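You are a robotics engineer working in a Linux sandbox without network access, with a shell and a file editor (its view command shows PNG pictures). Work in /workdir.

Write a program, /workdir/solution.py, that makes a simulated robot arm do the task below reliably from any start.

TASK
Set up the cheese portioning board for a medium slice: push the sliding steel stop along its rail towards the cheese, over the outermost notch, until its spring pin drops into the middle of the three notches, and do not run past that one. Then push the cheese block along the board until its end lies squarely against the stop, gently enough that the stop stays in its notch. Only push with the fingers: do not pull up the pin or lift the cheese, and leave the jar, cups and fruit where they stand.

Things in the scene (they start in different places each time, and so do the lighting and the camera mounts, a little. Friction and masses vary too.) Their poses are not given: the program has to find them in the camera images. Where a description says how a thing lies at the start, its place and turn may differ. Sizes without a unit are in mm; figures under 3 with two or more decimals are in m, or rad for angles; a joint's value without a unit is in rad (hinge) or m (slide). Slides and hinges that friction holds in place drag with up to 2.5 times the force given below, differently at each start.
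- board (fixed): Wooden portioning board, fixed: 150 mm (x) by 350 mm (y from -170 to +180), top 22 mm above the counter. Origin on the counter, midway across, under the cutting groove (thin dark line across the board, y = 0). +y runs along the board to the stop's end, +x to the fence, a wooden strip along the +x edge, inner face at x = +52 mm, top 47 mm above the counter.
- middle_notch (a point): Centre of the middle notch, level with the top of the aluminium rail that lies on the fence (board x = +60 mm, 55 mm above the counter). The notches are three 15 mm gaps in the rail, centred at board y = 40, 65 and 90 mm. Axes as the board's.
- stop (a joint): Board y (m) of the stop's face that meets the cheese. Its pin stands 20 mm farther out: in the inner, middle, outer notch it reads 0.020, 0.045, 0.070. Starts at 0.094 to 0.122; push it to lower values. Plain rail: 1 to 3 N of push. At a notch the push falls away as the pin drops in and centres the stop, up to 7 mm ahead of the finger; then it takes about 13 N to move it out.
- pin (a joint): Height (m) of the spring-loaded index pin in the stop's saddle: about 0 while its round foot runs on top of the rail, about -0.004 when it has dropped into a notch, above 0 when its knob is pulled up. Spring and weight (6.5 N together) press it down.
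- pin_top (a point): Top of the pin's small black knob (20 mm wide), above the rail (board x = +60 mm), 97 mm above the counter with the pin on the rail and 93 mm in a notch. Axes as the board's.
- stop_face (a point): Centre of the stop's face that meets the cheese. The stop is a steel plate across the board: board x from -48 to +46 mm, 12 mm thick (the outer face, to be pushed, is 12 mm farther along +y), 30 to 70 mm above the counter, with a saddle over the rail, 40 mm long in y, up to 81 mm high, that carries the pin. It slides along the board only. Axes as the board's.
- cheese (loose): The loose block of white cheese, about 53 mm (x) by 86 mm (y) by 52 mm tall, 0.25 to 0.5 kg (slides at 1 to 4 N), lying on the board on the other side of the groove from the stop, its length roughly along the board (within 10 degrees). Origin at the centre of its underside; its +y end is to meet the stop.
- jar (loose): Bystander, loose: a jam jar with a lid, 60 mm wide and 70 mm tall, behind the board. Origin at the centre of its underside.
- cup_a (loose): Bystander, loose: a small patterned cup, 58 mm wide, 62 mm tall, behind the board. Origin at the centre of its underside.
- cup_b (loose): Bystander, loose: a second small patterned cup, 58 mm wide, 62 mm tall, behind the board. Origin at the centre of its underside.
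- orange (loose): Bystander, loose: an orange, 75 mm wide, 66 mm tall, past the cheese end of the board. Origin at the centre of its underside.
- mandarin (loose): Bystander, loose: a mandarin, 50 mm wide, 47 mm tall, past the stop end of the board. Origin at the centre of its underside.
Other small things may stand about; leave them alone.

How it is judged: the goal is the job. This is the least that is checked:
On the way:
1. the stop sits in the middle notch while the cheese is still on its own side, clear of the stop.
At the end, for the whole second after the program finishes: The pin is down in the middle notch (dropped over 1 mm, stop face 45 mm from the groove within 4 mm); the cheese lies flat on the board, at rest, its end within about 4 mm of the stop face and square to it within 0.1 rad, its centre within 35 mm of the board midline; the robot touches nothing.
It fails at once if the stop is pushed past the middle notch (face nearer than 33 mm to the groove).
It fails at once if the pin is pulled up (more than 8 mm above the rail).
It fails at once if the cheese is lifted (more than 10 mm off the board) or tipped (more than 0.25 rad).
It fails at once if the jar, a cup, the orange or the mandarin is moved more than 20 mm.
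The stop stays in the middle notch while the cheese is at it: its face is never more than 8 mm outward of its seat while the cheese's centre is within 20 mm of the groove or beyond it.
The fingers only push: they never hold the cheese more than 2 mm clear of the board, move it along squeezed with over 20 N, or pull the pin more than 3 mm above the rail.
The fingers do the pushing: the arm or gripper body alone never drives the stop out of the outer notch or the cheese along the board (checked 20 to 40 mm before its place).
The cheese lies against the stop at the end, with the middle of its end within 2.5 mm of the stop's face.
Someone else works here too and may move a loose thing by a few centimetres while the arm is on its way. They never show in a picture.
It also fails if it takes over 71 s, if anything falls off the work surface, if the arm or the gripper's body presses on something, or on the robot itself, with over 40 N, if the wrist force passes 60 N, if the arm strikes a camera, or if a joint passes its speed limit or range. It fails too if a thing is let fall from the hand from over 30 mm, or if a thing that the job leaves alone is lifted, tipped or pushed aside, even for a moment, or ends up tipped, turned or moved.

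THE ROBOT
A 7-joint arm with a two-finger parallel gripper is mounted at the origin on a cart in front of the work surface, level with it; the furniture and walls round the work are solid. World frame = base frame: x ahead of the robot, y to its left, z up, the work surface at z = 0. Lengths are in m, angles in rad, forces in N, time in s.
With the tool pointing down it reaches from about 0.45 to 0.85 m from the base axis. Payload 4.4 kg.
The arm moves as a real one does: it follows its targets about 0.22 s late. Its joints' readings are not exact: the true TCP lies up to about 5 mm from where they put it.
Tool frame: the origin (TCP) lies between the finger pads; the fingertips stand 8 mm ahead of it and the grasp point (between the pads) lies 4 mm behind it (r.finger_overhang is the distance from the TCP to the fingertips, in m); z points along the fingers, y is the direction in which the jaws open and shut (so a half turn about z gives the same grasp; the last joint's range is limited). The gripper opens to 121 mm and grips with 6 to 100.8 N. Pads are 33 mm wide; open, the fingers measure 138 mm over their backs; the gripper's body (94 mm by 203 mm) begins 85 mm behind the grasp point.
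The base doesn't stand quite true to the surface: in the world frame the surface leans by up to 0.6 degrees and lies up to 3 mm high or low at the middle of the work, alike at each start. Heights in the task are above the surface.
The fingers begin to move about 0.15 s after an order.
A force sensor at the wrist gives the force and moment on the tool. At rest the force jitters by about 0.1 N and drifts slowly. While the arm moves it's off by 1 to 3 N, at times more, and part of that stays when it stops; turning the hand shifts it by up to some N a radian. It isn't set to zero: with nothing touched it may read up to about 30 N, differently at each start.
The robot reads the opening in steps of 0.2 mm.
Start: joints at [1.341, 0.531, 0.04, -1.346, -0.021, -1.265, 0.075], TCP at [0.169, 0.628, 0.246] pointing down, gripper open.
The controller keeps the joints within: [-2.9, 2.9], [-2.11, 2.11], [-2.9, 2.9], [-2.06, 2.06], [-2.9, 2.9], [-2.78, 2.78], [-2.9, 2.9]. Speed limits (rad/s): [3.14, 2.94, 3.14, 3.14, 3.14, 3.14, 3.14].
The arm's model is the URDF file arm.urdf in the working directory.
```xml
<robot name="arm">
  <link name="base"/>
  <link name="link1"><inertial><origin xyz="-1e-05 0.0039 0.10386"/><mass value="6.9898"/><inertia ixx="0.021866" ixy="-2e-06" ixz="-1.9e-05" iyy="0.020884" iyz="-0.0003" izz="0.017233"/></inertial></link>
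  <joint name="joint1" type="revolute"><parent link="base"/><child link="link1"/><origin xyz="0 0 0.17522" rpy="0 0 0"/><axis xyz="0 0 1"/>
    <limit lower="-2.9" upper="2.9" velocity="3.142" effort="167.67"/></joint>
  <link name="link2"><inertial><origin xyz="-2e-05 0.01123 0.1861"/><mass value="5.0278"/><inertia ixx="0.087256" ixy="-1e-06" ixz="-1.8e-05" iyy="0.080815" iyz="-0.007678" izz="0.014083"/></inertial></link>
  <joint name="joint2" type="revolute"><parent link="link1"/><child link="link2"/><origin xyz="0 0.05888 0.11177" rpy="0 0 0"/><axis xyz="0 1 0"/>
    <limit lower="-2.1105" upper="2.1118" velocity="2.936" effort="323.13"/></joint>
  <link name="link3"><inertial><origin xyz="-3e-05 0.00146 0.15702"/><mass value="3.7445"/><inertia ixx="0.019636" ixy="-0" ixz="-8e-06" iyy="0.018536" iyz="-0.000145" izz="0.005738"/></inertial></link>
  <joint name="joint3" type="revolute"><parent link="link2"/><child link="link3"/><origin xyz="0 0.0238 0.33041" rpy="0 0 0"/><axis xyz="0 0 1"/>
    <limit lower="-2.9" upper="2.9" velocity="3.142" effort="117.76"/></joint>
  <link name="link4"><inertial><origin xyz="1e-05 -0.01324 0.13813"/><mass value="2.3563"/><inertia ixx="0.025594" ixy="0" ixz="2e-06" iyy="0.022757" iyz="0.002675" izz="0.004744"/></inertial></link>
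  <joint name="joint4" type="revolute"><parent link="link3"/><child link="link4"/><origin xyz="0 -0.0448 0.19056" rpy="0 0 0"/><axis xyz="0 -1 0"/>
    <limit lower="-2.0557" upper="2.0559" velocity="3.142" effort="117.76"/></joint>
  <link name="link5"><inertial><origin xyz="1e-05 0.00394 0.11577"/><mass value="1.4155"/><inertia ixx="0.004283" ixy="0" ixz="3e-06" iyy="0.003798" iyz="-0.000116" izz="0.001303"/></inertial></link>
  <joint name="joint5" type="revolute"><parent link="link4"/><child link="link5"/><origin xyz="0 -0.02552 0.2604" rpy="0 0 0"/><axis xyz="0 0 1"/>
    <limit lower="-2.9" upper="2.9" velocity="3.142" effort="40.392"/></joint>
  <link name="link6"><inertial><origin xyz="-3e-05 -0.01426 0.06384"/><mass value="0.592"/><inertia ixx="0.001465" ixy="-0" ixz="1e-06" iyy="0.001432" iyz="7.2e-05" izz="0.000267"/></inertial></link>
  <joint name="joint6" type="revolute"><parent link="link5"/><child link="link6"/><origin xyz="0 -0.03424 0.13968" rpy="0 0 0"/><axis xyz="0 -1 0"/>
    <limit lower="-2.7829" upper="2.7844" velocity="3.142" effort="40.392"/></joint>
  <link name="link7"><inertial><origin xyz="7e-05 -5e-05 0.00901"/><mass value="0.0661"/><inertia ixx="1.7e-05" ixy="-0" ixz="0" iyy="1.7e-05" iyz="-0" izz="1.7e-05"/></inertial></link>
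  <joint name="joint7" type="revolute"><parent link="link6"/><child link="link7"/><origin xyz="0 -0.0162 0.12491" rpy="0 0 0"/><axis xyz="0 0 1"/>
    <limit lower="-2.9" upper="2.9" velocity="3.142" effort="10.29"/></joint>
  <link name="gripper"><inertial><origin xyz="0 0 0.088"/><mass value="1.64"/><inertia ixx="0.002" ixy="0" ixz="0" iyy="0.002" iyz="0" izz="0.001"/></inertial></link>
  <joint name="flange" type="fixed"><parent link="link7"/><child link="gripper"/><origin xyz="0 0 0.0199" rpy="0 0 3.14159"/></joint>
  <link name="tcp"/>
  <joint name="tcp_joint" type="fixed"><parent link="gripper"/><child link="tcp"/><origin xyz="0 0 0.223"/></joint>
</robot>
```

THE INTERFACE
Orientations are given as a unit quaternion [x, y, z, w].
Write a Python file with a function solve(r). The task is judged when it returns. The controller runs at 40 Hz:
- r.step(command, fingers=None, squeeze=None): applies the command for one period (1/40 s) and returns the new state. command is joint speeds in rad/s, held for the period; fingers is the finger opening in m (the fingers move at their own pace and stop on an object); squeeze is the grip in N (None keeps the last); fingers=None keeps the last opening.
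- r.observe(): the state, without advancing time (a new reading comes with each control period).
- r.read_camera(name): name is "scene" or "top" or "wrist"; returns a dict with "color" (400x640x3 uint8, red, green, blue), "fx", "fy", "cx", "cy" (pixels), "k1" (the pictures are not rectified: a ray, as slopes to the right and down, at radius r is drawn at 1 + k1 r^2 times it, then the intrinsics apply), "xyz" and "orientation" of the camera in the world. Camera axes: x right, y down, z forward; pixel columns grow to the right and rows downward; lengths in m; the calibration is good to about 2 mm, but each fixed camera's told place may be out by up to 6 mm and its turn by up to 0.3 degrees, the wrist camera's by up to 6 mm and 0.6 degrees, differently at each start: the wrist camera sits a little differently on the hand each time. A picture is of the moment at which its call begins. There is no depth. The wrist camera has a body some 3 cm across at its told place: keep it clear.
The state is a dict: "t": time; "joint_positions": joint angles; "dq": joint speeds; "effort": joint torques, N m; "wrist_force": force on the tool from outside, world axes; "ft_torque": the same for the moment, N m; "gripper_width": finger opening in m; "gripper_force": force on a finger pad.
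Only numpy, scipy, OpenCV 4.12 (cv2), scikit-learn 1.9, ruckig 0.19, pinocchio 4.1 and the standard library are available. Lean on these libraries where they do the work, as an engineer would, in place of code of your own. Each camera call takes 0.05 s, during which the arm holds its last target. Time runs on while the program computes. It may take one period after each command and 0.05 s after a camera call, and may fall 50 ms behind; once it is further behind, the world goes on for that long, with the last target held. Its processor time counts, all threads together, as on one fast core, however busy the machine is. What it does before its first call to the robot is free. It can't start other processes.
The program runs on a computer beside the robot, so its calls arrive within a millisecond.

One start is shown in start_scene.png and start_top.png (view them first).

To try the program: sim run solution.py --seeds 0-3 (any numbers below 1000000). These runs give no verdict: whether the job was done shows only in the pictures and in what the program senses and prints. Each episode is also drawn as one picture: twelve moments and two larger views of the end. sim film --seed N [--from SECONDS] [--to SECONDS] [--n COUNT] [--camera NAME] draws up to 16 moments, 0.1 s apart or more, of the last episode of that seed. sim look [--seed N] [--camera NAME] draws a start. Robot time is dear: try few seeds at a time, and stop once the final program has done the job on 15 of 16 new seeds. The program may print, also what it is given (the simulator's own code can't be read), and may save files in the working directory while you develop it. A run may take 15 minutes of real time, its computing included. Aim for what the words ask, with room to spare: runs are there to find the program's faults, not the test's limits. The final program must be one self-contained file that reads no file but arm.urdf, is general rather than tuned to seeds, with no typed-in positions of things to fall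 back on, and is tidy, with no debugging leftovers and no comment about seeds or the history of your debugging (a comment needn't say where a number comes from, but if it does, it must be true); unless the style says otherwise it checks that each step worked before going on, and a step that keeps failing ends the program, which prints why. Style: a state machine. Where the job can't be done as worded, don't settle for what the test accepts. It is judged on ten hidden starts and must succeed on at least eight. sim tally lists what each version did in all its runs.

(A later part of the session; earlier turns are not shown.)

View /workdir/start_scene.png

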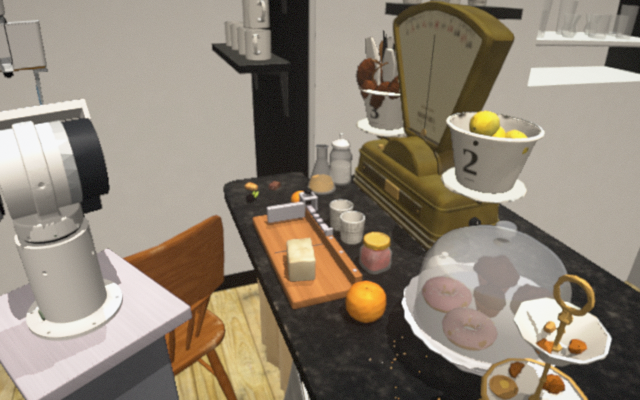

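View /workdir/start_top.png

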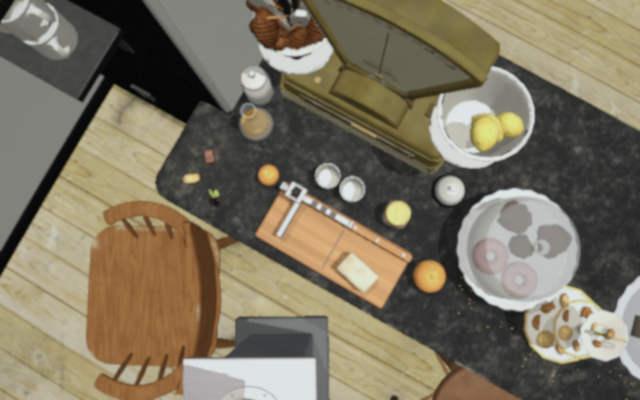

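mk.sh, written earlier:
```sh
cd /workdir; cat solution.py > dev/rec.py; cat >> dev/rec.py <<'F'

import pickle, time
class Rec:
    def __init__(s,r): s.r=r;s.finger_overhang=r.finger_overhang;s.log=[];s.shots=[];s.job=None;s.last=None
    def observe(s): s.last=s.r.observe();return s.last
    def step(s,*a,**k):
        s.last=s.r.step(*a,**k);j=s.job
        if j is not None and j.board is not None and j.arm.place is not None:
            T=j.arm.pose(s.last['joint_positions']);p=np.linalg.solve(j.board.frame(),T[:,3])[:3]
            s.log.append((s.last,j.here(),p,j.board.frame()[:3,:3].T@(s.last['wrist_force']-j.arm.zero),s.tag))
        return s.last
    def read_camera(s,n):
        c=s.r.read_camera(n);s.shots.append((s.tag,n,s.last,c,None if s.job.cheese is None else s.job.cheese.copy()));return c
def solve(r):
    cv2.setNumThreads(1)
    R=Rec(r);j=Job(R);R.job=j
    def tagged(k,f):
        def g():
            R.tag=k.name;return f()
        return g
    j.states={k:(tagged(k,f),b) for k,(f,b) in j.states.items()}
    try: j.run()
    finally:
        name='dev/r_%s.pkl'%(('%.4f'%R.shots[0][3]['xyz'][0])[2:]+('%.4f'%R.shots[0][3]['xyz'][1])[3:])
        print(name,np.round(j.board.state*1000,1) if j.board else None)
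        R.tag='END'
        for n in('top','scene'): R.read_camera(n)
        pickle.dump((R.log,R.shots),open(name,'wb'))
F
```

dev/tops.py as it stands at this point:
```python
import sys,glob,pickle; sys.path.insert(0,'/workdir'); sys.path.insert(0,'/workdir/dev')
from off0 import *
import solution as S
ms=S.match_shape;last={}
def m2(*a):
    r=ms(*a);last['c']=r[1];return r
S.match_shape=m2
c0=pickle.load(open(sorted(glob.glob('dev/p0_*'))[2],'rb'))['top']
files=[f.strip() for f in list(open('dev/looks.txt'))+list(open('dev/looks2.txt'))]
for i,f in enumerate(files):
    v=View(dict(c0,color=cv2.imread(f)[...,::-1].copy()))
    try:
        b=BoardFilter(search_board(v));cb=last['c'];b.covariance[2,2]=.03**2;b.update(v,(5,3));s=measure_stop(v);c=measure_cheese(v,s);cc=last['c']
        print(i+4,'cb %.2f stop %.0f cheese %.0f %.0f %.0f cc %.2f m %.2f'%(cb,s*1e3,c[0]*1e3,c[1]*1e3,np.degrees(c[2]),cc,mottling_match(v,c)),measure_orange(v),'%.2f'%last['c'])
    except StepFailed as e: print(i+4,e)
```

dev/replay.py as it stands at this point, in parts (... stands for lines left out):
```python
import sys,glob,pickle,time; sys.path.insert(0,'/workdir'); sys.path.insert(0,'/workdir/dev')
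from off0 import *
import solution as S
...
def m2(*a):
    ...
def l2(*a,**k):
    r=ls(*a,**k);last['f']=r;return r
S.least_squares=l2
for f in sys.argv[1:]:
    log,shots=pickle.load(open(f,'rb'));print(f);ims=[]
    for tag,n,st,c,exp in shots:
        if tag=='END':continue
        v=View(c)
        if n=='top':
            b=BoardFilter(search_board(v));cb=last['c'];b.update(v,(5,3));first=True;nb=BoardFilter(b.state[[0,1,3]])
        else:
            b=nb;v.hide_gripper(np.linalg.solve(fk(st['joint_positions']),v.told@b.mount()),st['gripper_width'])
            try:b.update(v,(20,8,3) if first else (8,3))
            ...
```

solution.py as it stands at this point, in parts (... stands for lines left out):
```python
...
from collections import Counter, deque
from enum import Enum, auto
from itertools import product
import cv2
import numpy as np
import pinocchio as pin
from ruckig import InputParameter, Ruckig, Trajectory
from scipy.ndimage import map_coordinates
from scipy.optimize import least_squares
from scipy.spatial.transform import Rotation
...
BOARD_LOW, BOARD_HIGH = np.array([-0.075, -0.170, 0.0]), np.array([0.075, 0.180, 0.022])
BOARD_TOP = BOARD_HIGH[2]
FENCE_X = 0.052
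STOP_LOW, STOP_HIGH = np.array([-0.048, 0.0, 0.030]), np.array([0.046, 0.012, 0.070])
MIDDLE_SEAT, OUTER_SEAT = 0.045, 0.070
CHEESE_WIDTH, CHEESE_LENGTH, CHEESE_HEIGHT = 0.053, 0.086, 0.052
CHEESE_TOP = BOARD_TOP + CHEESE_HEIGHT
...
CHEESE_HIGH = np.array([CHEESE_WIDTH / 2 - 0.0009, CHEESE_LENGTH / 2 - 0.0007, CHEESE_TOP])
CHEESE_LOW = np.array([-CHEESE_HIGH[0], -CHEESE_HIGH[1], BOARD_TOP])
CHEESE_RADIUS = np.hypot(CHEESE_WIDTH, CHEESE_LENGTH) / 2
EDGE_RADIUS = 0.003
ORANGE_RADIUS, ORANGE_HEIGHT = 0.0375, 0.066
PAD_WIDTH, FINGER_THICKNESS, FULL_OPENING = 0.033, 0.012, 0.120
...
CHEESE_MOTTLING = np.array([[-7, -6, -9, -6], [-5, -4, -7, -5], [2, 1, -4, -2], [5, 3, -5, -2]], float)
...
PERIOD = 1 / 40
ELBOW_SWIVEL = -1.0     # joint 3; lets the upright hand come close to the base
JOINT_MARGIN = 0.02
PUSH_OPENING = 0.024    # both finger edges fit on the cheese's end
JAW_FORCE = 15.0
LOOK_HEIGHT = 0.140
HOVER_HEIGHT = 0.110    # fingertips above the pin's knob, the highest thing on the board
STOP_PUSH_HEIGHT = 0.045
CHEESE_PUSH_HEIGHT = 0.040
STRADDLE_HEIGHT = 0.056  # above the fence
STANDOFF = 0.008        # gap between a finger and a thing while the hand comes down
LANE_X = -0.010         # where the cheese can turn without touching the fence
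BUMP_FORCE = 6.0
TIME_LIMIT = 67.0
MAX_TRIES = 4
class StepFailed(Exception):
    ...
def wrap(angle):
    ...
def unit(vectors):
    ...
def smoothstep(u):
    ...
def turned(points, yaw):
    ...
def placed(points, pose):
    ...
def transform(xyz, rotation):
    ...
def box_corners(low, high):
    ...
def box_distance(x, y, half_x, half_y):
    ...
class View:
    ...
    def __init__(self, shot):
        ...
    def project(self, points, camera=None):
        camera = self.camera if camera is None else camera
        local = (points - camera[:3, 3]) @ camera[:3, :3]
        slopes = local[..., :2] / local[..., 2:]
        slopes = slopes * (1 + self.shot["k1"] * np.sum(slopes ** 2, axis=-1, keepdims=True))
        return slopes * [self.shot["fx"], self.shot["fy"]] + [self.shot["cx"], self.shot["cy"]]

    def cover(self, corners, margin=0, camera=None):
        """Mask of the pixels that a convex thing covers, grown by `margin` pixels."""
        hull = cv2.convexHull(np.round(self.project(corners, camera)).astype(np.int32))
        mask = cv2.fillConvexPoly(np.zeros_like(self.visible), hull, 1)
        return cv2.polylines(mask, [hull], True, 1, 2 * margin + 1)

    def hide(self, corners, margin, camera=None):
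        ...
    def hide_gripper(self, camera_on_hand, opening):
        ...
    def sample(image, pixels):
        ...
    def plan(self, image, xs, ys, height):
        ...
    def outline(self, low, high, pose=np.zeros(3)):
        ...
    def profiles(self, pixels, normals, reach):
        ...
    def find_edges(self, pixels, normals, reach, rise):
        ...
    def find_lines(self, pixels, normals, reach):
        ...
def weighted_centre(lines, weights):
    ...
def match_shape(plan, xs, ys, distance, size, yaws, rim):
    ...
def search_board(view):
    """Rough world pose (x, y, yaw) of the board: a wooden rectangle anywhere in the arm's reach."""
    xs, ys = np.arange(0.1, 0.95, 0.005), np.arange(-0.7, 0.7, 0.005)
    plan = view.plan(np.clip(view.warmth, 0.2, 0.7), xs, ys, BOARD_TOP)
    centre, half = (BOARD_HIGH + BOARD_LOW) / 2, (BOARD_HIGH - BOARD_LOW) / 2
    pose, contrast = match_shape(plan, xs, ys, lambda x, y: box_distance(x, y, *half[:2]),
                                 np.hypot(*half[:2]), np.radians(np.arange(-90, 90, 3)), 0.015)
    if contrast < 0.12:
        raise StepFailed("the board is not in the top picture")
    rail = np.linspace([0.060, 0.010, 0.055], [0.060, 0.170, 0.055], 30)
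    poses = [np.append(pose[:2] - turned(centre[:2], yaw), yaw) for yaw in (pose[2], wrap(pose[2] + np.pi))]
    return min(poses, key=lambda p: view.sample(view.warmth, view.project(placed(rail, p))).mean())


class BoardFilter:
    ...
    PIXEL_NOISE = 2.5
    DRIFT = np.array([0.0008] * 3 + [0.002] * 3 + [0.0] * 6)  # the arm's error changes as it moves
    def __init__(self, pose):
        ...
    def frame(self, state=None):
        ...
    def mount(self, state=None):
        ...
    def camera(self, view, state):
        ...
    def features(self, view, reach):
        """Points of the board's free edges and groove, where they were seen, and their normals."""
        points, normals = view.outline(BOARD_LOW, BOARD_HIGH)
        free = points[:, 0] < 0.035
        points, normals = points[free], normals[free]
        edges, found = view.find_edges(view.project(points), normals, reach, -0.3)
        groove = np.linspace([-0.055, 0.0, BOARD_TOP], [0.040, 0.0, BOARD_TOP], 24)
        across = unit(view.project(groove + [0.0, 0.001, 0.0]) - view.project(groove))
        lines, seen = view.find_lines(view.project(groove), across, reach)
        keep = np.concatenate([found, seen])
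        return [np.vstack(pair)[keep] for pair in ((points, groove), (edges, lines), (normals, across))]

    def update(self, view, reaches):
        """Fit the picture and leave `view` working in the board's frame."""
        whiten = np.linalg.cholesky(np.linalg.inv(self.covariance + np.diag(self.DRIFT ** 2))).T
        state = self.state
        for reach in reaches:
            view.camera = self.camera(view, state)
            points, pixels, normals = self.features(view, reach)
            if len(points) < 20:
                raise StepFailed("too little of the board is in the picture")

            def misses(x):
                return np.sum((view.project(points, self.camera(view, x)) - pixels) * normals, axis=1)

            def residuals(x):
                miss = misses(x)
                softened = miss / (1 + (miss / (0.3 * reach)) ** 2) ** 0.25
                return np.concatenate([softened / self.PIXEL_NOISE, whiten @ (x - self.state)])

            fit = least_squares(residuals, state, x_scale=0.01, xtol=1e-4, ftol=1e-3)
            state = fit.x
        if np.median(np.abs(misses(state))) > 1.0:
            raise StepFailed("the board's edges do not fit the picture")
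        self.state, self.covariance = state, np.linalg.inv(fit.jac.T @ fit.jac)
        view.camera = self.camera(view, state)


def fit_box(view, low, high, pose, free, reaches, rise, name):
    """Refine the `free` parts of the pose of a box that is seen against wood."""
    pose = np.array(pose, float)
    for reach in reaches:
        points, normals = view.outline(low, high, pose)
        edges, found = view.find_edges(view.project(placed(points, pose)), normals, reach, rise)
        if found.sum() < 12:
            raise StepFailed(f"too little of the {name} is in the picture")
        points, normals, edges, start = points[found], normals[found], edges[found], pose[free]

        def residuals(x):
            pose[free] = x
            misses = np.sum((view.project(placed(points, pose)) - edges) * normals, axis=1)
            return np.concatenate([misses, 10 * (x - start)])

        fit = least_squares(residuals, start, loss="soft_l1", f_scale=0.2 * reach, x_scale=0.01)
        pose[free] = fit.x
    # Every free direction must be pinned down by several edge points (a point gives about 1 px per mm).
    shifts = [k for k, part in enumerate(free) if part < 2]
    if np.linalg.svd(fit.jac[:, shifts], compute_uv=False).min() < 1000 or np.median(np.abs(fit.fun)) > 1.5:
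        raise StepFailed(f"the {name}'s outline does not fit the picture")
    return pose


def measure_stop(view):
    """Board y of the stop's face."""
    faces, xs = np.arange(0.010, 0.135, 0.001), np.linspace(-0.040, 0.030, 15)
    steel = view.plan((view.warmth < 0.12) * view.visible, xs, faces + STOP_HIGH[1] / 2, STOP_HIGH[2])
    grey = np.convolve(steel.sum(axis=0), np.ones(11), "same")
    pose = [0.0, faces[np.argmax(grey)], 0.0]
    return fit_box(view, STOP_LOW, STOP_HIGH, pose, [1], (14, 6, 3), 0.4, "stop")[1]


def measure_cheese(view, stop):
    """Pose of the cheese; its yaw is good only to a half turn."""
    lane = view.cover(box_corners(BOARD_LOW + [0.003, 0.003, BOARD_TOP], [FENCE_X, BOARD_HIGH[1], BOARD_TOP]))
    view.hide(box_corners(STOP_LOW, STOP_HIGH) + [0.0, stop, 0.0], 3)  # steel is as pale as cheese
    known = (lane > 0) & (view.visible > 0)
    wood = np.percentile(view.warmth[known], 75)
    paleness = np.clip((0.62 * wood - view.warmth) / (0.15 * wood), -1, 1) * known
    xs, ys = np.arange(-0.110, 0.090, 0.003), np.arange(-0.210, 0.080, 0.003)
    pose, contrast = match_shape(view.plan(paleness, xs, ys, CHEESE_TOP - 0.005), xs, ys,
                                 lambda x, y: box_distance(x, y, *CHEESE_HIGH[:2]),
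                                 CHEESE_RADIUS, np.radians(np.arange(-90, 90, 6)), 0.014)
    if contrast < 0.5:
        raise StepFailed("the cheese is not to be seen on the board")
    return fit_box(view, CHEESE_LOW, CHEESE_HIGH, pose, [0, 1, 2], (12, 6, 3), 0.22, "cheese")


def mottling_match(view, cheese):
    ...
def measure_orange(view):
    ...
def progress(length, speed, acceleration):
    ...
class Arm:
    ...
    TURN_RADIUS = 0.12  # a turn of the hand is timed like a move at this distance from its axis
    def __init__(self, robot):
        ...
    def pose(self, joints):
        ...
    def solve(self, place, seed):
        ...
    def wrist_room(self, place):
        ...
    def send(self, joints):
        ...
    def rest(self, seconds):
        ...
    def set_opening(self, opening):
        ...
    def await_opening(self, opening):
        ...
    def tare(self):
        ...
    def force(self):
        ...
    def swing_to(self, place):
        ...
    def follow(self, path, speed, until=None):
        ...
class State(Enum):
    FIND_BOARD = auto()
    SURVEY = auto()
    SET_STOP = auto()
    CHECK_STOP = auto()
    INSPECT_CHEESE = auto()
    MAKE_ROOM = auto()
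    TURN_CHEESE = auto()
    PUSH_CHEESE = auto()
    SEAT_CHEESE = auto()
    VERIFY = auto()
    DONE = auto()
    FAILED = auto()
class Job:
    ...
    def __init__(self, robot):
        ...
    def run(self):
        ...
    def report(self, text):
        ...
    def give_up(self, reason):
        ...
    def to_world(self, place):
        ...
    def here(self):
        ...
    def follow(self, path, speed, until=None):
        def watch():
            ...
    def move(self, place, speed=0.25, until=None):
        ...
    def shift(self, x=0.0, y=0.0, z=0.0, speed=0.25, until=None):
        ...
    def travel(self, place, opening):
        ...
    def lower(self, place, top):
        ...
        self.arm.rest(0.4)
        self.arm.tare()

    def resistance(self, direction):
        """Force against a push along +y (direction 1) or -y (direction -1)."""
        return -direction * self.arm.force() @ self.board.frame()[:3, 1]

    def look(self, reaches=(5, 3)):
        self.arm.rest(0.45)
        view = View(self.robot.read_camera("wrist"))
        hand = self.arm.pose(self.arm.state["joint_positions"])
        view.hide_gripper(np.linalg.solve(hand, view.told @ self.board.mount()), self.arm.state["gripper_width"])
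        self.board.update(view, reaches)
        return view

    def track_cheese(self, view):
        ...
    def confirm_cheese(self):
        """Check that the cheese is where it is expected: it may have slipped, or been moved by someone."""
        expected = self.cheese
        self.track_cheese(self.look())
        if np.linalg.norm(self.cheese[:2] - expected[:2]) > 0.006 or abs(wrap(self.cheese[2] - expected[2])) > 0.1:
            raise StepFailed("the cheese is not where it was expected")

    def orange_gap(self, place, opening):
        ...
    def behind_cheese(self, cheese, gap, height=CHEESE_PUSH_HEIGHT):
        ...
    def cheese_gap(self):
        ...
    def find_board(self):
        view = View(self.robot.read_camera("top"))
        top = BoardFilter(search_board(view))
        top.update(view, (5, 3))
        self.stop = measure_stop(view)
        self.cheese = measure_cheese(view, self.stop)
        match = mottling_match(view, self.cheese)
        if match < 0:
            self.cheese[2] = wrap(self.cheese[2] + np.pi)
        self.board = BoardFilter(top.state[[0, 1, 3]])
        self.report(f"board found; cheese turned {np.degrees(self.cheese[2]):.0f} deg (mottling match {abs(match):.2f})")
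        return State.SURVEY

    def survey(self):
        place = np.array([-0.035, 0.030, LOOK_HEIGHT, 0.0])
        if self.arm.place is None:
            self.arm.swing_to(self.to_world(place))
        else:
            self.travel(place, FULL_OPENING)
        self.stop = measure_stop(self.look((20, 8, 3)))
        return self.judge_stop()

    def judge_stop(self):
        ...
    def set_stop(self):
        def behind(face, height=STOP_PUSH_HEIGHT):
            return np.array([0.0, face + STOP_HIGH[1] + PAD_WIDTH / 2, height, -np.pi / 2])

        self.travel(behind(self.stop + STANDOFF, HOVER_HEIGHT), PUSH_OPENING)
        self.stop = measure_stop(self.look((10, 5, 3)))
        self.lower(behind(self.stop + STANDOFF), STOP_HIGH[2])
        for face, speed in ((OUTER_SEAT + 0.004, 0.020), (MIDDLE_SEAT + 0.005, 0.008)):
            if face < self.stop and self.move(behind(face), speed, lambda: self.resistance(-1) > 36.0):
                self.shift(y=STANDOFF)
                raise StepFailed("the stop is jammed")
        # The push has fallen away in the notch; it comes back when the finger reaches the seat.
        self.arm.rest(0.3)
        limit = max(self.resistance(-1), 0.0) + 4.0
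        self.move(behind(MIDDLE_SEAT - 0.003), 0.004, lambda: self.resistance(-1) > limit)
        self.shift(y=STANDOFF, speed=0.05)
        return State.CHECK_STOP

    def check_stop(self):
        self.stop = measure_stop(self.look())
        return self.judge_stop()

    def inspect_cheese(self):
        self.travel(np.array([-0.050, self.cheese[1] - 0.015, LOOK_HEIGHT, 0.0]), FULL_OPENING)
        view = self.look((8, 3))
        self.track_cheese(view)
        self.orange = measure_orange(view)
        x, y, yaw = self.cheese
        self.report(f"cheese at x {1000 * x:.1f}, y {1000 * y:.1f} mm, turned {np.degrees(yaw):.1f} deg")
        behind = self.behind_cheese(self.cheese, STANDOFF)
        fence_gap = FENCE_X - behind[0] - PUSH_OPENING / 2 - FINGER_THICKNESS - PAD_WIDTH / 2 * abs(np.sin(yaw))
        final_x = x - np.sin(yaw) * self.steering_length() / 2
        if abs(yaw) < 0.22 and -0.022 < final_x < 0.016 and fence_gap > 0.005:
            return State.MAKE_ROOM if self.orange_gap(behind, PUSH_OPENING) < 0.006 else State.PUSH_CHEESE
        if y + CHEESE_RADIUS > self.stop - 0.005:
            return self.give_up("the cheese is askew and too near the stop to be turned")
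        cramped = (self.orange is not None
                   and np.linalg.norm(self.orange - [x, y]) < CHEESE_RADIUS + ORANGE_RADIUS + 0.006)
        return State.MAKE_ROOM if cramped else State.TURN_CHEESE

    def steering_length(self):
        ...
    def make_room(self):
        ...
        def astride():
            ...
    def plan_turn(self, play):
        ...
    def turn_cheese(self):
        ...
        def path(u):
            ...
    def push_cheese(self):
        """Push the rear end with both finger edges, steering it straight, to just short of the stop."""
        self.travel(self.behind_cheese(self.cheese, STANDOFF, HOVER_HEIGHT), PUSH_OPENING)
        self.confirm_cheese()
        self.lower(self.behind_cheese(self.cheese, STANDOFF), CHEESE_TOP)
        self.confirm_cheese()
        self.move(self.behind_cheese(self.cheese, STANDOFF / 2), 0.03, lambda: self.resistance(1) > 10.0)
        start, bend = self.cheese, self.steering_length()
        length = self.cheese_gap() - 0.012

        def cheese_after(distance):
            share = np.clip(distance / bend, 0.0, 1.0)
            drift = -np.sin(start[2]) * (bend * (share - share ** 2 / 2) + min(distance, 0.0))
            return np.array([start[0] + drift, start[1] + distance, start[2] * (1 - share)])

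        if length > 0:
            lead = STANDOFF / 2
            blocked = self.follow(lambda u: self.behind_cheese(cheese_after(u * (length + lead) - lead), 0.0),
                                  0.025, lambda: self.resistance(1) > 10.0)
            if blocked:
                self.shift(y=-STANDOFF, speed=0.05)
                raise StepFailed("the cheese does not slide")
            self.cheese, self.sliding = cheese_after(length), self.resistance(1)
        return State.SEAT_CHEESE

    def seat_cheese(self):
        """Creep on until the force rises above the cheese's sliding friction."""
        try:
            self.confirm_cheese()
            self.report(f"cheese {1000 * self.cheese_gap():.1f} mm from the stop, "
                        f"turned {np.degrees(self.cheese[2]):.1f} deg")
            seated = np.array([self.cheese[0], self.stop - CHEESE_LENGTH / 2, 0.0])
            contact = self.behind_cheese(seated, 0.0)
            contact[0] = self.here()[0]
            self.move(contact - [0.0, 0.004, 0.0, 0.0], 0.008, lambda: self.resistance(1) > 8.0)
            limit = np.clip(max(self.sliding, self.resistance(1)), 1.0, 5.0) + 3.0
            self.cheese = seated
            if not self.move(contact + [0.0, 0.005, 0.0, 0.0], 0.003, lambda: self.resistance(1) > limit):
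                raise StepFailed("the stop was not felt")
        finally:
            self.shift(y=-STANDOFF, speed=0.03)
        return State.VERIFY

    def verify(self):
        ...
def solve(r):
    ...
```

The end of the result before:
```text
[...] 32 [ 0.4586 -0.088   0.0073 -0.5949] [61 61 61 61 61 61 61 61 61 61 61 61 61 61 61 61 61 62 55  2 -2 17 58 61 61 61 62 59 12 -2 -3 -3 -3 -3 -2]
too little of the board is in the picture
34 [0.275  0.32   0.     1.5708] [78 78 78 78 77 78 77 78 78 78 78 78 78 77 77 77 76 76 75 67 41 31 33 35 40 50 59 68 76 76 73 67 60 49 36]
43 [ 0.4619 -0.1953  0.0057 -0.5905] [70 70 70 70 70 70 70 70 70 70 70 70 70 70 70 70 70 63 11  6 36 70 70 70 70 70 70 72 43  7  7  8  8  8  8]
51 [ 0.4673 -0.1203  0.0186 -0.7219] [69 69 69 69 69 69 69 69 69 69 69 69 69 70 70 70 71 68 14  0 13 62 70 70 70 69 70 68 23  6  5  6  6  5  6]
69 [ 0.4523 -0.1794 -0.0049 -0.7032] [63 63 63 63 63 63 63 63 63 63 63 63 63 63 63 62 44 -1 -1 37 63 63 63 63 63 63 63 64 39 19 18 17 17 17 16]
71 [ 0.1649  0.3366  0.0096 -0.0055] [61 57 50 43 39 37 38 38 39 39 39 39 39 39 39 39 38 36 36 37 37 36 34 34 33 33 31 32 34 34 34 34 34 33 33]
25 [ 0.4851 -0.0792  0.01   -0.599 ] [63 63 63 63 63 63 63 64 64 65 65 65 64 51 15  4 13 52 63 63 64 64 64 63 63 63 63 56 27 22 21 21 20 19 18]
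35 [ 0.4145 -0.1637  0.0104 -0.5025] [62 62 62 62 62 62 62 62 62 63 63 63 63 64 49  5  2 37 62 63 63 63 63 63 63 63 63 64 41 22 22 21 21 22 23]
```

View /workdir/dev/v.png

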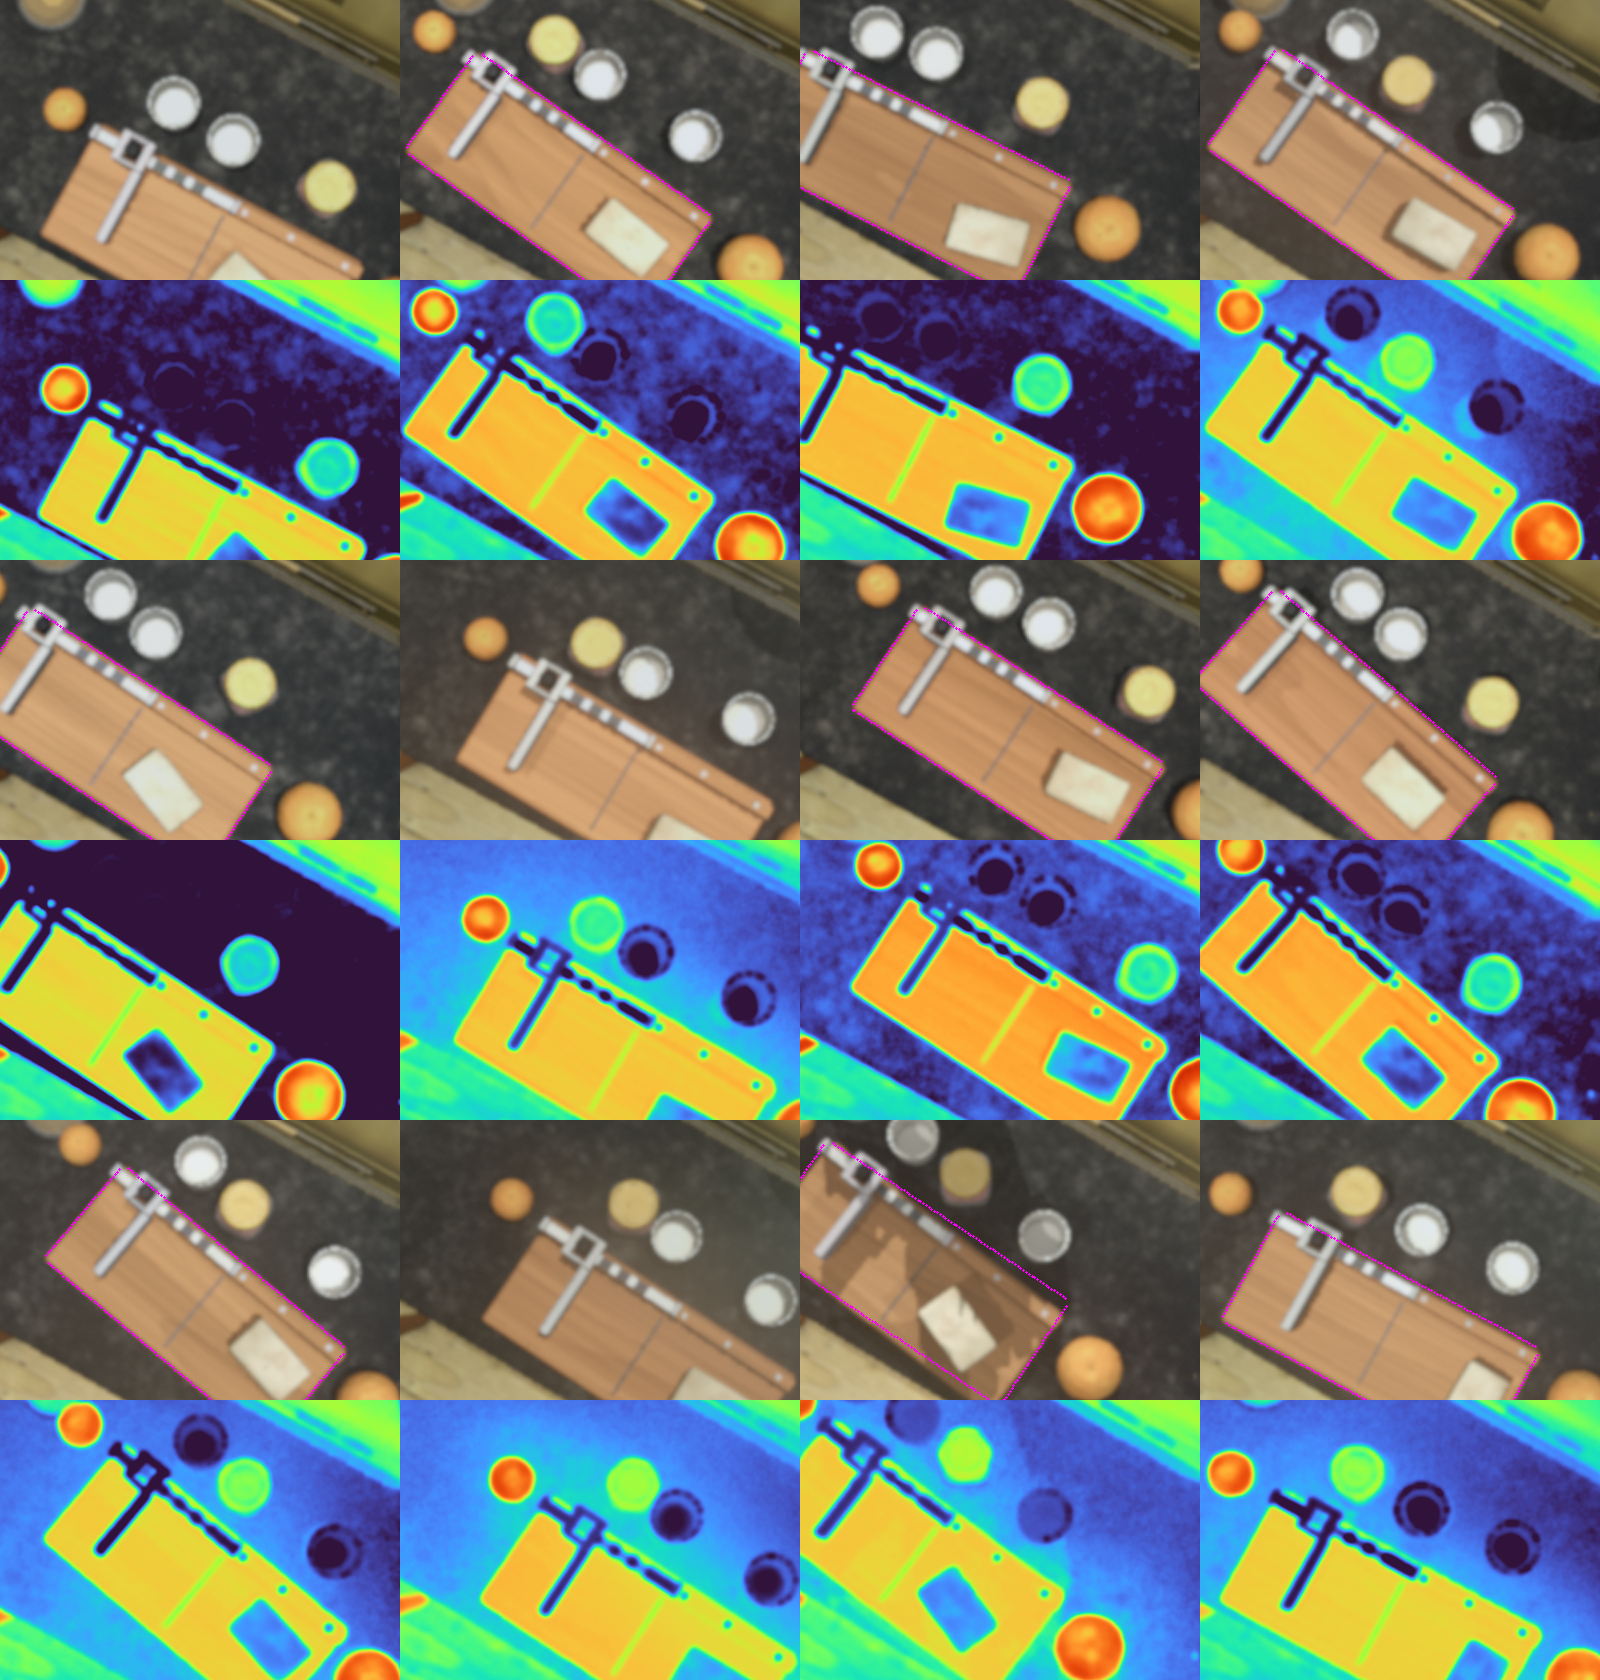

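```bash
cd /workdir; python - <<'E'
exec(open('dev/ed.py').read())
rep("    plan = view.plan(np.clip(view.warmth, 0.2, 0.7), xs, ys, BOARD_TOP)\n",'''    red, green, _ = cv2.split(view.colour)
    plan = view.plan(np.clip(((red - green) / (red + 15) - 0.11) / 0.07, 0, 1), xs, ys, BOARD_TOP)
''')
rep("if contrast < 0.12:","if contrast < 0.45:")
rep("normals, reach, -0.3)","normals, reach, -0.18)")
block("    # Every free direction","        raise StepFailed(f\"the {name}'s outline",'''    # Every direction in which the box is free to shift must be pinned down by several edge points.
    directions = unit(fit.jac[:len(points), [k for k, part in enumerate(free) if part < 2]] + 1e-9)
    if np.linalg.eigvalsh(directions.T @ directions).min() < 4 or np.median(np.abs(fit.fun)) > 1.2:
''')
rep('''    steel = view.plan((view.warmth < 0.12) * view.visible, xs''','''    steel = view.plan(np.maximum(0.3 - view.warmth, 0) * view.visible, xs''')
rep("(14, 6, 3), 0.4, \"stop\"","(14, 6, 3), 0.3, \"stop\"")
save()
E
python - <<'E'
s=open('/workdir/dev/tops.py').read()
s=s.replace("b=BoardFilter(search_board(v));cb=last['c'];","p=search_board(v);cb=last['c'];b=BoardFilter(p);v2=View(dict(c0,color=v.shot['color']*(1-v.cover(placed(box_corners(BOARD_LOW,BOARD_HIGH),p)))[...,None]))\n        try:search_board(v2)\n        except StepFailed:pass\n        c2=last['c'];")
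s=s.replace("print(i+4,'cb","print(i+4,'2nd %.2f d %.0f %.1f'%(c2,np.linalg.norm(b.state[:2]-p[:2])*1e3,np.degrees(b.state[3]-p[2])),'cb")
open('/workdir/dev/tops.py','w').write(s)
E
python dev/tops.py; python dev/replay.py dev/r_* | cut -c1-8,52-
```

```text
4 2nd 0.47 d 2 -1.6 cb 0.62 stop 106 cheese -19 -66 -15 cc 1.80 m 0.98 [ 0.044 -0.228] 1.59
5 2nd 0.44 d 2 0.1 cb 0.72 stop 120 cheese -5 -99 -4 cc 1.82 m 0.98 [ 0.052 -0.24 ] 1.58
6 2nd 0.41 d 1 -0.1 cb 0.63 stop 108 cheese -36 -104 -2 cc 1.75 m 0.99 [ 0.046 -0.228] 1.64
7 2nd 0.46 d 3 -0.4 cb 0.56 stop 114 cheese -25 -110 11 cc 1.77 m -1.00 [ 0.044 -0.23 ] 1.75
8 2nd 0.47 d 2 -2.1 cb 0.69 stop 121 cheese -8 -88 -9 cc 1.81 m -0.98 [ 0.04 -0.24] 1.61
9 2nd 0.41 d 2 -0.9 cb 0.67 stop 97 cheese 5 -112 5 cc 1.73 m 0.98 [ 0.048 -0.244] 1.59
10 2nd 0.43 d 1 -1.3 cb 0.67 stop 111 cheese -6 -103 -5 cc 1.81 m -0.95 [ 0.042 -0.234] 1.63
11 2nd 0.45 d 1 -1.2 cb 0.63 stop 116 cheese -15 -91 -1 cc 1.81 m 0.97 [ 0.04  -0.228] 1.62
12 2nd 0.40 d 2 -0.8 cb 0.73 stop 120 cheese -6 -105 7 cc 1.79 m 0.98 [ 0.05  -0.232] 1.67
13 2nd 0.43 d 3 -1.8 cb 0.60 stop 99 cheese -24 -104 17 cc 1.78 m 0.96 [ 0.042 -0.238] 1.62
14 2nd 0.46 d 2 -2.1 cb 0.65 stop 116 cheese -4 -77 6 cc 1.78 m -0.97 [ 0.048 -0.23 ] 1.57
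15 2nd 0.43 d 5 -2.7 cb 0.58 stop 105 cheese -5 -114 0 cc 1.75 m 0.98 [ 0.044 -0.23 ] 1.55
16 2nd 0.41 d 0 -1.1 cb 0.70 stop 121 cheese 15 -93 -0 cc 1.77 m -0.98 [ 0.05  -0.232] 1.62
17 2nd 0.45 d 2 -1.6 cb 0.60 stop 121 cheese -7 -96 1 cc 1.81 m 0.99 [ 0.044 -0.242] 1.63
18 2nd 0.41 d 2 0.0 cb 0.72 stop 121 cheese -5 -110 -5 cc 1.80 m 0.96 [ 0.044 -0.238] 1.66
19 2nd 0.44 d 1 0.2 cb 0.69 stop 112 cheese -9 -74 -93 cc 1.83 m -0.97 [ 0.046 -0.242] 1.62
20 2nd 0.44 d 1 -0.7 cb 0.66 stop 115 cheese -6 -97 1 cc 1.81 m 0.94 [ 0.04 -0.24] 1.65
21 2nd 0.41 d 1 0.5 cb 0.67 stop 105 cheese -4 -104 5 cc 1.81 m 0.97 [ 0.05  -0.228] 1.67
22 2nd 0.40 d 1 0.2 cb 0.71 stop 108 cheese -17 -71 -8 cc 1.81 m 0.99 [ 0.046 -0.228] 1.58
23 2nd 0.40 d 1 0.2 cb 0.65 stop 115 cheese -13 -125 82 cc 1.74 m 0.97 [ 0.042 -0.23 ] 1.55
24 2nd 0.43 d 2 -0.3 cb 0.60 stop 116 cheese -16 -64 -21 cc 1.78 m -0.99 [ 0.052 -0.24 ] 1.47
25 2nd 0.42 d 3 -1.5 cb 0.65 stop 96 cheese -17 -80 -17 cc 1.76 m -0.96 [ 0.04  -0.232] 1.56
26 2nd 0.42 d 1 0.1 cb 0.69 stop 117 cheese -4 -100 -4 cc 1.80 m 0.95 [ 0.052 -0.234] 1.68
27 2nd 0.41 d 2 0.1 cb 0.72 stop 107 cheese -5 -99 2 cc 1.80 m 0.95 [ 0.05  -0.246] 1.61
28 2nd 0.46 d 2 -0.9 cb 0.66 stop 123 cheese 4 -91 -6 cc 1.79 m 0.95 [ 0.052 -0.228] 1.67
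29 2nd 0.43 d 1 0.7 cb 0.65 stop 119 cheese -5 -110 -7 cc 1.82 m 0.97 [ 0.044 -0.234] 1.64
30 2nd 0.41 d 1 -1.4 cb 0.67 stop 119 cheese -16 -84 17 cc 1.81 m -0.95 [ 0.048 -0.244] 1.61
31 2nd 0.43 d 1 0.7 cb 0.69 stop 115 cheese 5 -100 -2 cc 1.79 m 0.99 [ 0.05  -0.236] 1.68
32 2nd 0.43 d 2 -1.1 cb 0.67 stop 124 cheese -20 -77 -16 cc 1.82 m -0.98 [ 0.05  -0.236] 1.62
33 2nd 0.44 d 1 -1.6 cb 0.67 stop 117 cheese -11 -63 -32 cc 1.79 m -0.98 [ 0.046 -0.244] 1.51
34 2nd 0.45 d 6 -3.7 cb 0.56 stop 109 cheese -28 -106 2 cc 1.84 m 0.98 [ 0.042 -0.234] 1.57
35 2nd 0.43 d 2 -1.9 cb 0.59 stop 99 cheese -20 -127 -93 cc 1.74 m -0.98 [ 0.04  -0.238] 1.70
36 2nd 0.45 d 3 -2.6 cb 0.66 stop 116 cheese 3 -100 -4 cc 1.78 m 0.98 [ 0.046 -0.246] 1.59
37 2nd 0.43 d 1 0.4 cb 0.69 stop 121 cheese -0 -96 2 cc 1.80 m 0.98 [ 0.048 -0.232] 1.68
38 2nd 0.45 d 3 -2.1 cb 0.61 stop 120 cheese -20 -63 -26 cc 1.81 m -0.99 [ 0.048 -0.234] 1.66
39 2nd 0.42 d 2 -0.5 cb 0.68 stop 124 cheese -12 -99 -34 cc 1.82 m 0.98 [ 0.05  -0.234] 1.63
40 2nd 0.43 d 2 -0.4 cb 0.63 stop 105 cheese -23 -89 -13 cc 1.77 m 0.97 [ 0.048 -0.236] 1.67
41 2nd 0.45 d 1 -1.6 cb 0.65 stop 124 cheese 6 -90 3 cc 1.81 m 0.97 [ 0.048 -0.226] 1.67
42 2nd 0.43 d 2 -0.8 cb 0.63 stop 105 cheese -14 -109 2 cc 1.79 m 0.98 [ 0.046 -0.236] 1.64
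43 2nd 0.43 d 3 -0.8 cb 0.65 stop 117 cheese -1 -106 8 cc 1.83 m 0.99 [ 0.05 -0.24] 1.57
44 2nd 0.43 d 2 -0.9 cb 0.60 stop 101 cheese 10 -110 3 cc 1.74 m 0.97 [ 0.05  -0.244] 1.53
45 2nd 0.45 d 1 -0.9 cb 0.67 stop 107 cheese -7 -101 -6 cc 1.81 m 0.96 [ 0.05  -0.238] 1.61
46 2nd 0.44 d 4 -1.0 cb 0.60 stop 98 cheese -26 -116 2 cc 1.73 m 0.98 [ 0.044 -0.242] 1.62
47 2nd 0.44 d 3 -1.3 cb 0.61 stop 116 cheese 1 -98 9 cc 1.81 m 0.96 [ 0.048 -0.236] 1.64
48 2nd 0.46 d 1 -1.0 cb 0.67 stop 121 cheese -27 -82 -5 cc 1.84 m -0.98 [ 0.052 -0.228] 1.59
49 2nd 0.43 d 1 -0.4 cb 0.70 stop 122 cheese 4 -99 4 cc 1.79 m 0.96 [ 0.05  -0.244] 1.69
50 2nd 0.40 d 2 0.4 cb 0.65 stop 101 cheese -27 -96 0 cc 1.82 m 0.95 [ 0.044 -0.232] 1.56
51 the stop's outline does not fit the picture
52 2nd 0.42 d 3 -2.1 cb 0.65 stop 95 cheese -5 -108 -2 cc 1.79 m 0.96 [ 0.05  -0.242] 1.53
53 2nd 0.41 d 1 -0.1 cb 0.65 stop 100 cheese -20 -101 18 cc 1.79 m 0.95 [ 0.04  -0.244] 1.60
54 2nd 0.42 d 2 0.7 cb 0.69 stop 115 cheese -17 -78 -13 cc 1.81 m -0.98 [ 0.05  -0.236] 1.64
55 2nd 0.47 d 1 -1.3 cb 0.67 stop 110 cheese 1 -94 -6 cc 1.77 m 0.98 [ 0.046 -0.234] 1.66
56 2nd 0.45 d 1 0.8 cb 0.65 stop 106 cheese 9 -115 0 cc 1.65 m 0.95 [ 0.048 -0.246] 1.53
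57 2nd 0.44 d 1 0.4 cb 0.68 stop 121 cheese -13 -70 -79 cc 1.76 m -0.97 [ 0.046 -0.228] 1.68
58 2nd 0.42 d 1 -0.4 cb 0.64 stop 116 cheese -31 -87 5 cc 1.77 m 0.96 [ 0.038 -0.244] 1.68
59 2nd 0.47 d 2 -0.6 cb 0.70 stop 122 cheese -15 -83 21 cc 1.80 m 0.99 [ 0.046 -0.236] 1.70
60 2nd 0.41 d 4 -1.8 cb 0.62 stop 121 cheese -18 -91 -22 cc 1.79 m -0.96 [ 0.046 -0.248] 1.58
61 2nd 0.45 d 3 -1.1 cb 0.65 stop 108 cheese 4 -60 3 cc 1.85 m 0.99 [ 0.052 -0.23 ] 1.65
62 2nd 0.44 d 2 -1.6 cb 0.64 stop 99 cheese 3 -90 -2 cc 1.82 m -0.96 [ 0.042 -0.244] 1.55
63 2nd 0.42 d 1 0.6 cb 0.68 stop 102 cheese -16 -83 3 cc 1.80 m -0.97 [ 0.05  -0.244] 1.59
64 2nd 0.43 d 2 -0.8 cb 0.65 stop 118 cheese -10 -69 71 cc 1.81 m -0.98 [ 0.05  -0.244] 1.65
65 2nd 0.43 d 3 0.1 cb 0.67 stop 98 cheese -9 -95 1 cc 1.81 m 0.94 [ 0.046 -0.246] 1.61
66 2nd 0.41 d 1 0.7 cb 0.73 stop 116 cheese 7 -93 -5 cc 1.83 m -0.99 [ 0.052 -0.242] 1.64
67 2nd 0.39 d 2 -1.2 cb 0.68 stop 115 cheese -13 -78 -88 cc 1.75 m 0.98 [ 0.04  -0.236] 1.49
68 2nd 0.41 d 2 -1.4 cb 0.63 stop 124 cheese -16 -107 -31 cc 1.78 m -0.95 [ 0.04  -0.238] 1.62
69 2nd 0.42 d 1 -1.3 cb 0.68 stop 110 cheese 4 -106 -7 cc 1.81 m 0.96 [ 0.04 -0.23] 1.65
70 2nd 0.43 d 4 -2.2 cb 0.71 stop 117 cheese -8 -86 11 cc 1.79 m -0.88 [ 0.042 -0.238] 1.72
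71 2nd 0.41 d 2 -0.8 cb 0.66 stop 102 cheese -9 -103 3 cc 1.81 m 0.94 [ 0.042 -0.234] 1.69
dev/r_36
FIND_BO med0.08 stop 115.4 n59 med0.33 ch -14.1 -124.7 81.9 c1.74 n85 sv2294 med0.20 m0.97 orange [ 0.042 -0.232] c1.49
SURVEY  med0.15 stop 114.6 n60 med0.09
SET_STO med0.06 stop 114.1 n60 med0.15
CHECK_S med0.08 stop 45.4 n48 med0.21
INSPECT med0.12 ch -14.4 -124.3 82.0 c1.48 n57 sv4215 med0.33 m-0.22 orange [ 0.042 -0.23 ] c1.27
TURN_CH med0.08 ch -13.5 -124.8 81.0 c1.24 n68 sv4643 med0.20 m0.13
INSPECT med0.12 ch -11.7 -90.3 2.2 c1.90 n85 sv4487 med0.41 m0.66 orange [ 0.042 -0.23 ] c1.18
PUSH_CH med0.16 ch -11.4 -90.3 2.2 c1.88 n63 sv5574 med0.31 m0.89
SEAT_CH med0.11 ch -12.5 -9.0 0.2 c1.40 n43 sv4281 med0.20 m0.85
VERIFY  med0.11 stop 45.4 n44 med0.08 ch -12.3 2.7 -0.1 c1.54 n49 sv3072 med0.29 m0.79
dev/r_37
FIND_BO med0.05 stop 115.6 n54 med0.49 ch -15.3 -64.7 -20.7 c1.77 n85 sv1926 med0.29 m-0.99 orange [ 0.052 -0.24 ] c1.48
SURVEY  med0.12 stop 114.5 n60 med0.19
SET_STO med0.13 stop 114.4 n60 med0.75
CHECK_S med0.14 stop 45.1 n49 med0.25
INSPECT med0.12 ch -16.2 -64.3 -21.0 c1.73 n85 sv3561 med0.51 m-0.98 orange [ 0.05  -0.236] c1.23
TURN_CH med0.12 ch -16.0 -65.2 -22.0 c1.17 n64 sv3604 med0.49 m0.15
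INSPECT med0.14 ch -10.8 -68.6 2.4 c1.90 n85 sv3443 med0.42 m0.98 orange [ 0.05  -0.236] c1.22
PUSH_CH med0.15 ch -10.3 -69.0 2.0 c1.83 n63 sv5444 med0.23 m0.09
SEAT_CH med0.22 the cheese's outline does not fit the picture c1.51
VERIFY  med0.12 stop 45.3 n45 med0.25 ch -10.9 2.3 -0.0 c1.55 n50 sv3304 med0.25 m0.03
dev/r_38
FIND_BO med0.07 stop 109.5 n55 med0.58 ch 10.9 -91.6 2.5 c1.80 n85 sv2089 med0.34 m0.96 orange [ 0.04 -0.24] c1.67
SURVEY  med0.13 stop 107.9 n60 med0.13
SET_STO med0.09 stop 108.2 n60 med0.27
CHECK_S med0.14 stop 45.0 n50 med0.20
INSPECT med0.09 ch 10.1 -92.1 1.2 c1.87 n63 sv4940 med0.12 m0.75 orange [ 0.04 -0.24] c1.43
PUSH_CH med0.20 ch 10.0 -92.2 1.4 c1.71 n63 sv5817 med0.23 m0.76
SEAT_CH med0.18 ch 8.7 -9.6 0.5 c1.22 n51 sv6025 med0.31 m0.74
VERIFY  med0.15 stop 44.7 n46 med0.17 ch 8.7 1.5 -0.1 c1.41 n49 sv3317 med0.23 m0.96
```

```bash
cd /workdir; python - <<'E'
exec(open('dev/ed.py').read())
rep('''0, 1), xs, ys, BOARD_TOP)
''','''0, 1), xs, ys, BOARD_TOP)
    plan = cv2.morphologyEx(plan, cv2.MORPH_TOPHAT, np.ones((38, 38)))  # drops wood wider than the board
''')
rep("if contrast < 0.45:","if contrast < 0.4:")
rep('''    def cover(self''','''    def pixels_across(self, length):
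        """How many pixels a length on the board spans, but at least three."""
        return max(round(length * self.shot["fx"] / (self.camera[2, 3] - BOARD_TOP)), 3)

    def cover(self''')
rep('''        for reach in reaches:
            view.camera = self.camera(view, state)
''','''        for distance in reaches:
            view.camera = self.camera(view, state)
            reach = view.pixels_across(distance)
''')
rep('''def fit_box(view, low, high, pose, free, reaches, rise, name):''','''def fit_box(view, low, high, pose, free, rise, name):''')
rep('''    for reach in reaches:
        points, normals = view.outline(low''','''    for reach in map(view.pixels_across, (0.010, 0.005, 0.002)):
        points, normals = view.outline(low''')
rep("(14, 6, 3), ","");rep("(12, 6, 3), ","")
rep("top.update(view, (5, 3))","top.update(view, (0.012, 0.006, 0.003))")
rep("def look(self, reaches=(5, 3)):","def look(self, reaches=(0.007, 0.003)):")
rep("self.look((20, 8, 3))","self.look((0.020, 0.008, 0.003))")
rep("self.look((10, 5, 3))","self.look((0.012, 0.006, 0.003))")
rep("self.look((8, 3))","self.look()")
rep('"""Fit the picture and leave `view` working in the board\'s frame."""','"""Fit the picture, seeking edges within each reach in turn; `view` then works in the board\'s frame."""')
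rep("length = self.cheese_gap() - 0.012","length = self.cheese_gap() - 0.020")
rep("0.0, 0.004, 0.0, 0.0], 0.008,","0.0, 0.004, 0.0, 0.0], 0.012,")
save()
E
sed -i 's/(5,3)/(.012,.006,.003)/; s/(20,8,3) if first else (8,3)/(.02,.008,.003) if first else (.012,.006,.003) if tag=="SET_STOP" else (.007,.003)/' dev/replay.py dev/tops.py
python dev/tops.py > dev/tops.txt; grep -v 2nd dev/tops.txt; grep '^51' dev/tops.txt; awk '{print $3}' dev/tops.txt | sort -n | tail -2;  awk '{print $8}' dev/tops.txt | sort -n | head -2
cat >> dev/mk.sh <<'E'
if [ "$1" = touch ]; then python - <<'G'
s=open('/workdir/dev/rec.py').read()
s=s.replace("    try: j.run()\n","""    try:
        j.run();R.tag='TOUCH'
        j.move(np.array([-.02,-.12,.11,np.pi/2]));j.move(np.array([-.02,-.12,.032,np.pi/2]),.1);j.arm.rest(.5);j.arm.tare()
        j.shift(z=-.02,speed=.004,until=lambda:j.arm.force()[2]>2);print('touch error mm',(j.here()[2]-.022)*1e3);j.shift(z=.1)
""")
open('/workdir/dev/rec.py','w').write(s)
G
fi
E
sh dev/mk.sh touch; sim run dev/rec.py --seeds 16,46,56
```

```text
7 the stop's outline does not fit the picture
51 2nd 0.25 d 4 -2.4 cb 0.64 stop 120 cheese -7 -92 -3 cc 1.80 m 0.98 [ 0.042 -0.23 ] 1.62
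0.25
0.25
the
0.56
seed 16: ran (53.62 s, 0.77 s of it while the program computed)
  peaks (forces smoothed over 0.04 s; joint_speed as a share of its limit): {'wrist_N': 22.34, 'joint_speed': 0.69}
  printed:
      0.0 s  board found; cheese turned 180 deg (mottling match 0.98)
      2.5 s  stop at 118.3 mm
     15.7 s  stop at 44.6 mm
     18.6 s  cheese at x 12.3, y -94.1 mm, turned 179.7 deg
     31.3 s  cheese at x -11.1, y -85.1 mm, turned 2.1 deg
     40.5 s  cheese 19.7 mm from the stop, turned 0.1 deg
     46.0 s  stop at 44.6 mm; cheese 0.1 mm from it, at x -11.3 mm, turned 0.1 deg
     46.0 s  Done: the stop is in the middle notch and the cheese lies against it
    touch error mm -0.29309550323493305
    dev/r_35501821.pkl [ 4.538e+02 -1.340e+02  1.500e+00 -4.920e+02 -1.400e+00 -6.900e+00
      2.000e-01 -2.400e+00  1.200e+00  3.800e+00  1.000e-01 -6.000e-01]
seed 46: ran (49.18 s, 0.96 s of it while the program computed)
  peaks (forces smoothed over 0.04 s; joint_speed as a share of its limit): {'wrist_N': 21.86, 'joint_speed': 0.69}
  printed:
      0.0 s  board found; cheese turned 2 deg (mottling match 0.97)
      2.5 s  stop at 95.4 mm
     14.3 s  stop at 45.4 mm
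     17.3 s  cheese at x -27.6, y -116.9 mm, turned 1.3 deg
     26.0 s  cheese at x -14.7, y -117.7 mm, turned -7.4 deg
     36.7 s  cheese 19.5 mm from the stop, turned 0.2 deg
     42.1 s  stop at 44.8 mm; cheese -0.2 mm from it, at x -10.2 mm, turned 0.2 deg
     42.1 s  Done: the stop is in the middle notch and the cheese lies against it
    touch error mm 1.5069044967650282
    dev/r_35091702.pkl [ 4.612e+02 -1.593e+02  4.000e-01 -5.496e+02 -2.300e+00 -3.000e+00
      3.000e-01  4.000e+00  1.500e+00 -3.400e+00  3.400e+00  2.800e+00]
seed 56: ran (40.68 s, 0.57 s of it while the program computed)
  peaks (forces smoothed over 0.04 s; joint_speed as a share of its limit): {'wrist_N': 27.04, 'joint_speed': 0.66}
  printed:
      0.0 s  board found; cheese turned 1 deg (mottling match 0.95)
      2.5 s  stop at 104.8 mm
     14.9 s  stop at 44.7 mm
     17.9 s  cheese at x 7.5, y -114.4 mm, turned -0.1 deg
     28.3 s  cheese 20.1 mm from the stop, turned 0.1 deg
     34.0 s  stop at 44.8 mm; cheese 0.4 mm from it, at x 8.1 mm, turned -0.1 deg
     34.0 s  Done: the stop is in the middle notch and the cheese lies against it
    touch error mm 3.0069044967650225
    dev/r_37581767.pkl [ 4.144e+02 -2.142e+02 -7.000e-01 -5.806e+02 -1.200e+00 -2.800e+00
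     -2.400e+00  4.400e+00  3.000e-01 -3.700e+00  1.600e+00 -3.300e+00]
seed 16 drawn, picture: /workdir/pics/film_11_16.png
seed 46 drawn, picture: /workdir/pics/film_11_46.png
seed 56 drawn, picture: /workdir/pics/film_11_56.png
3 run
```

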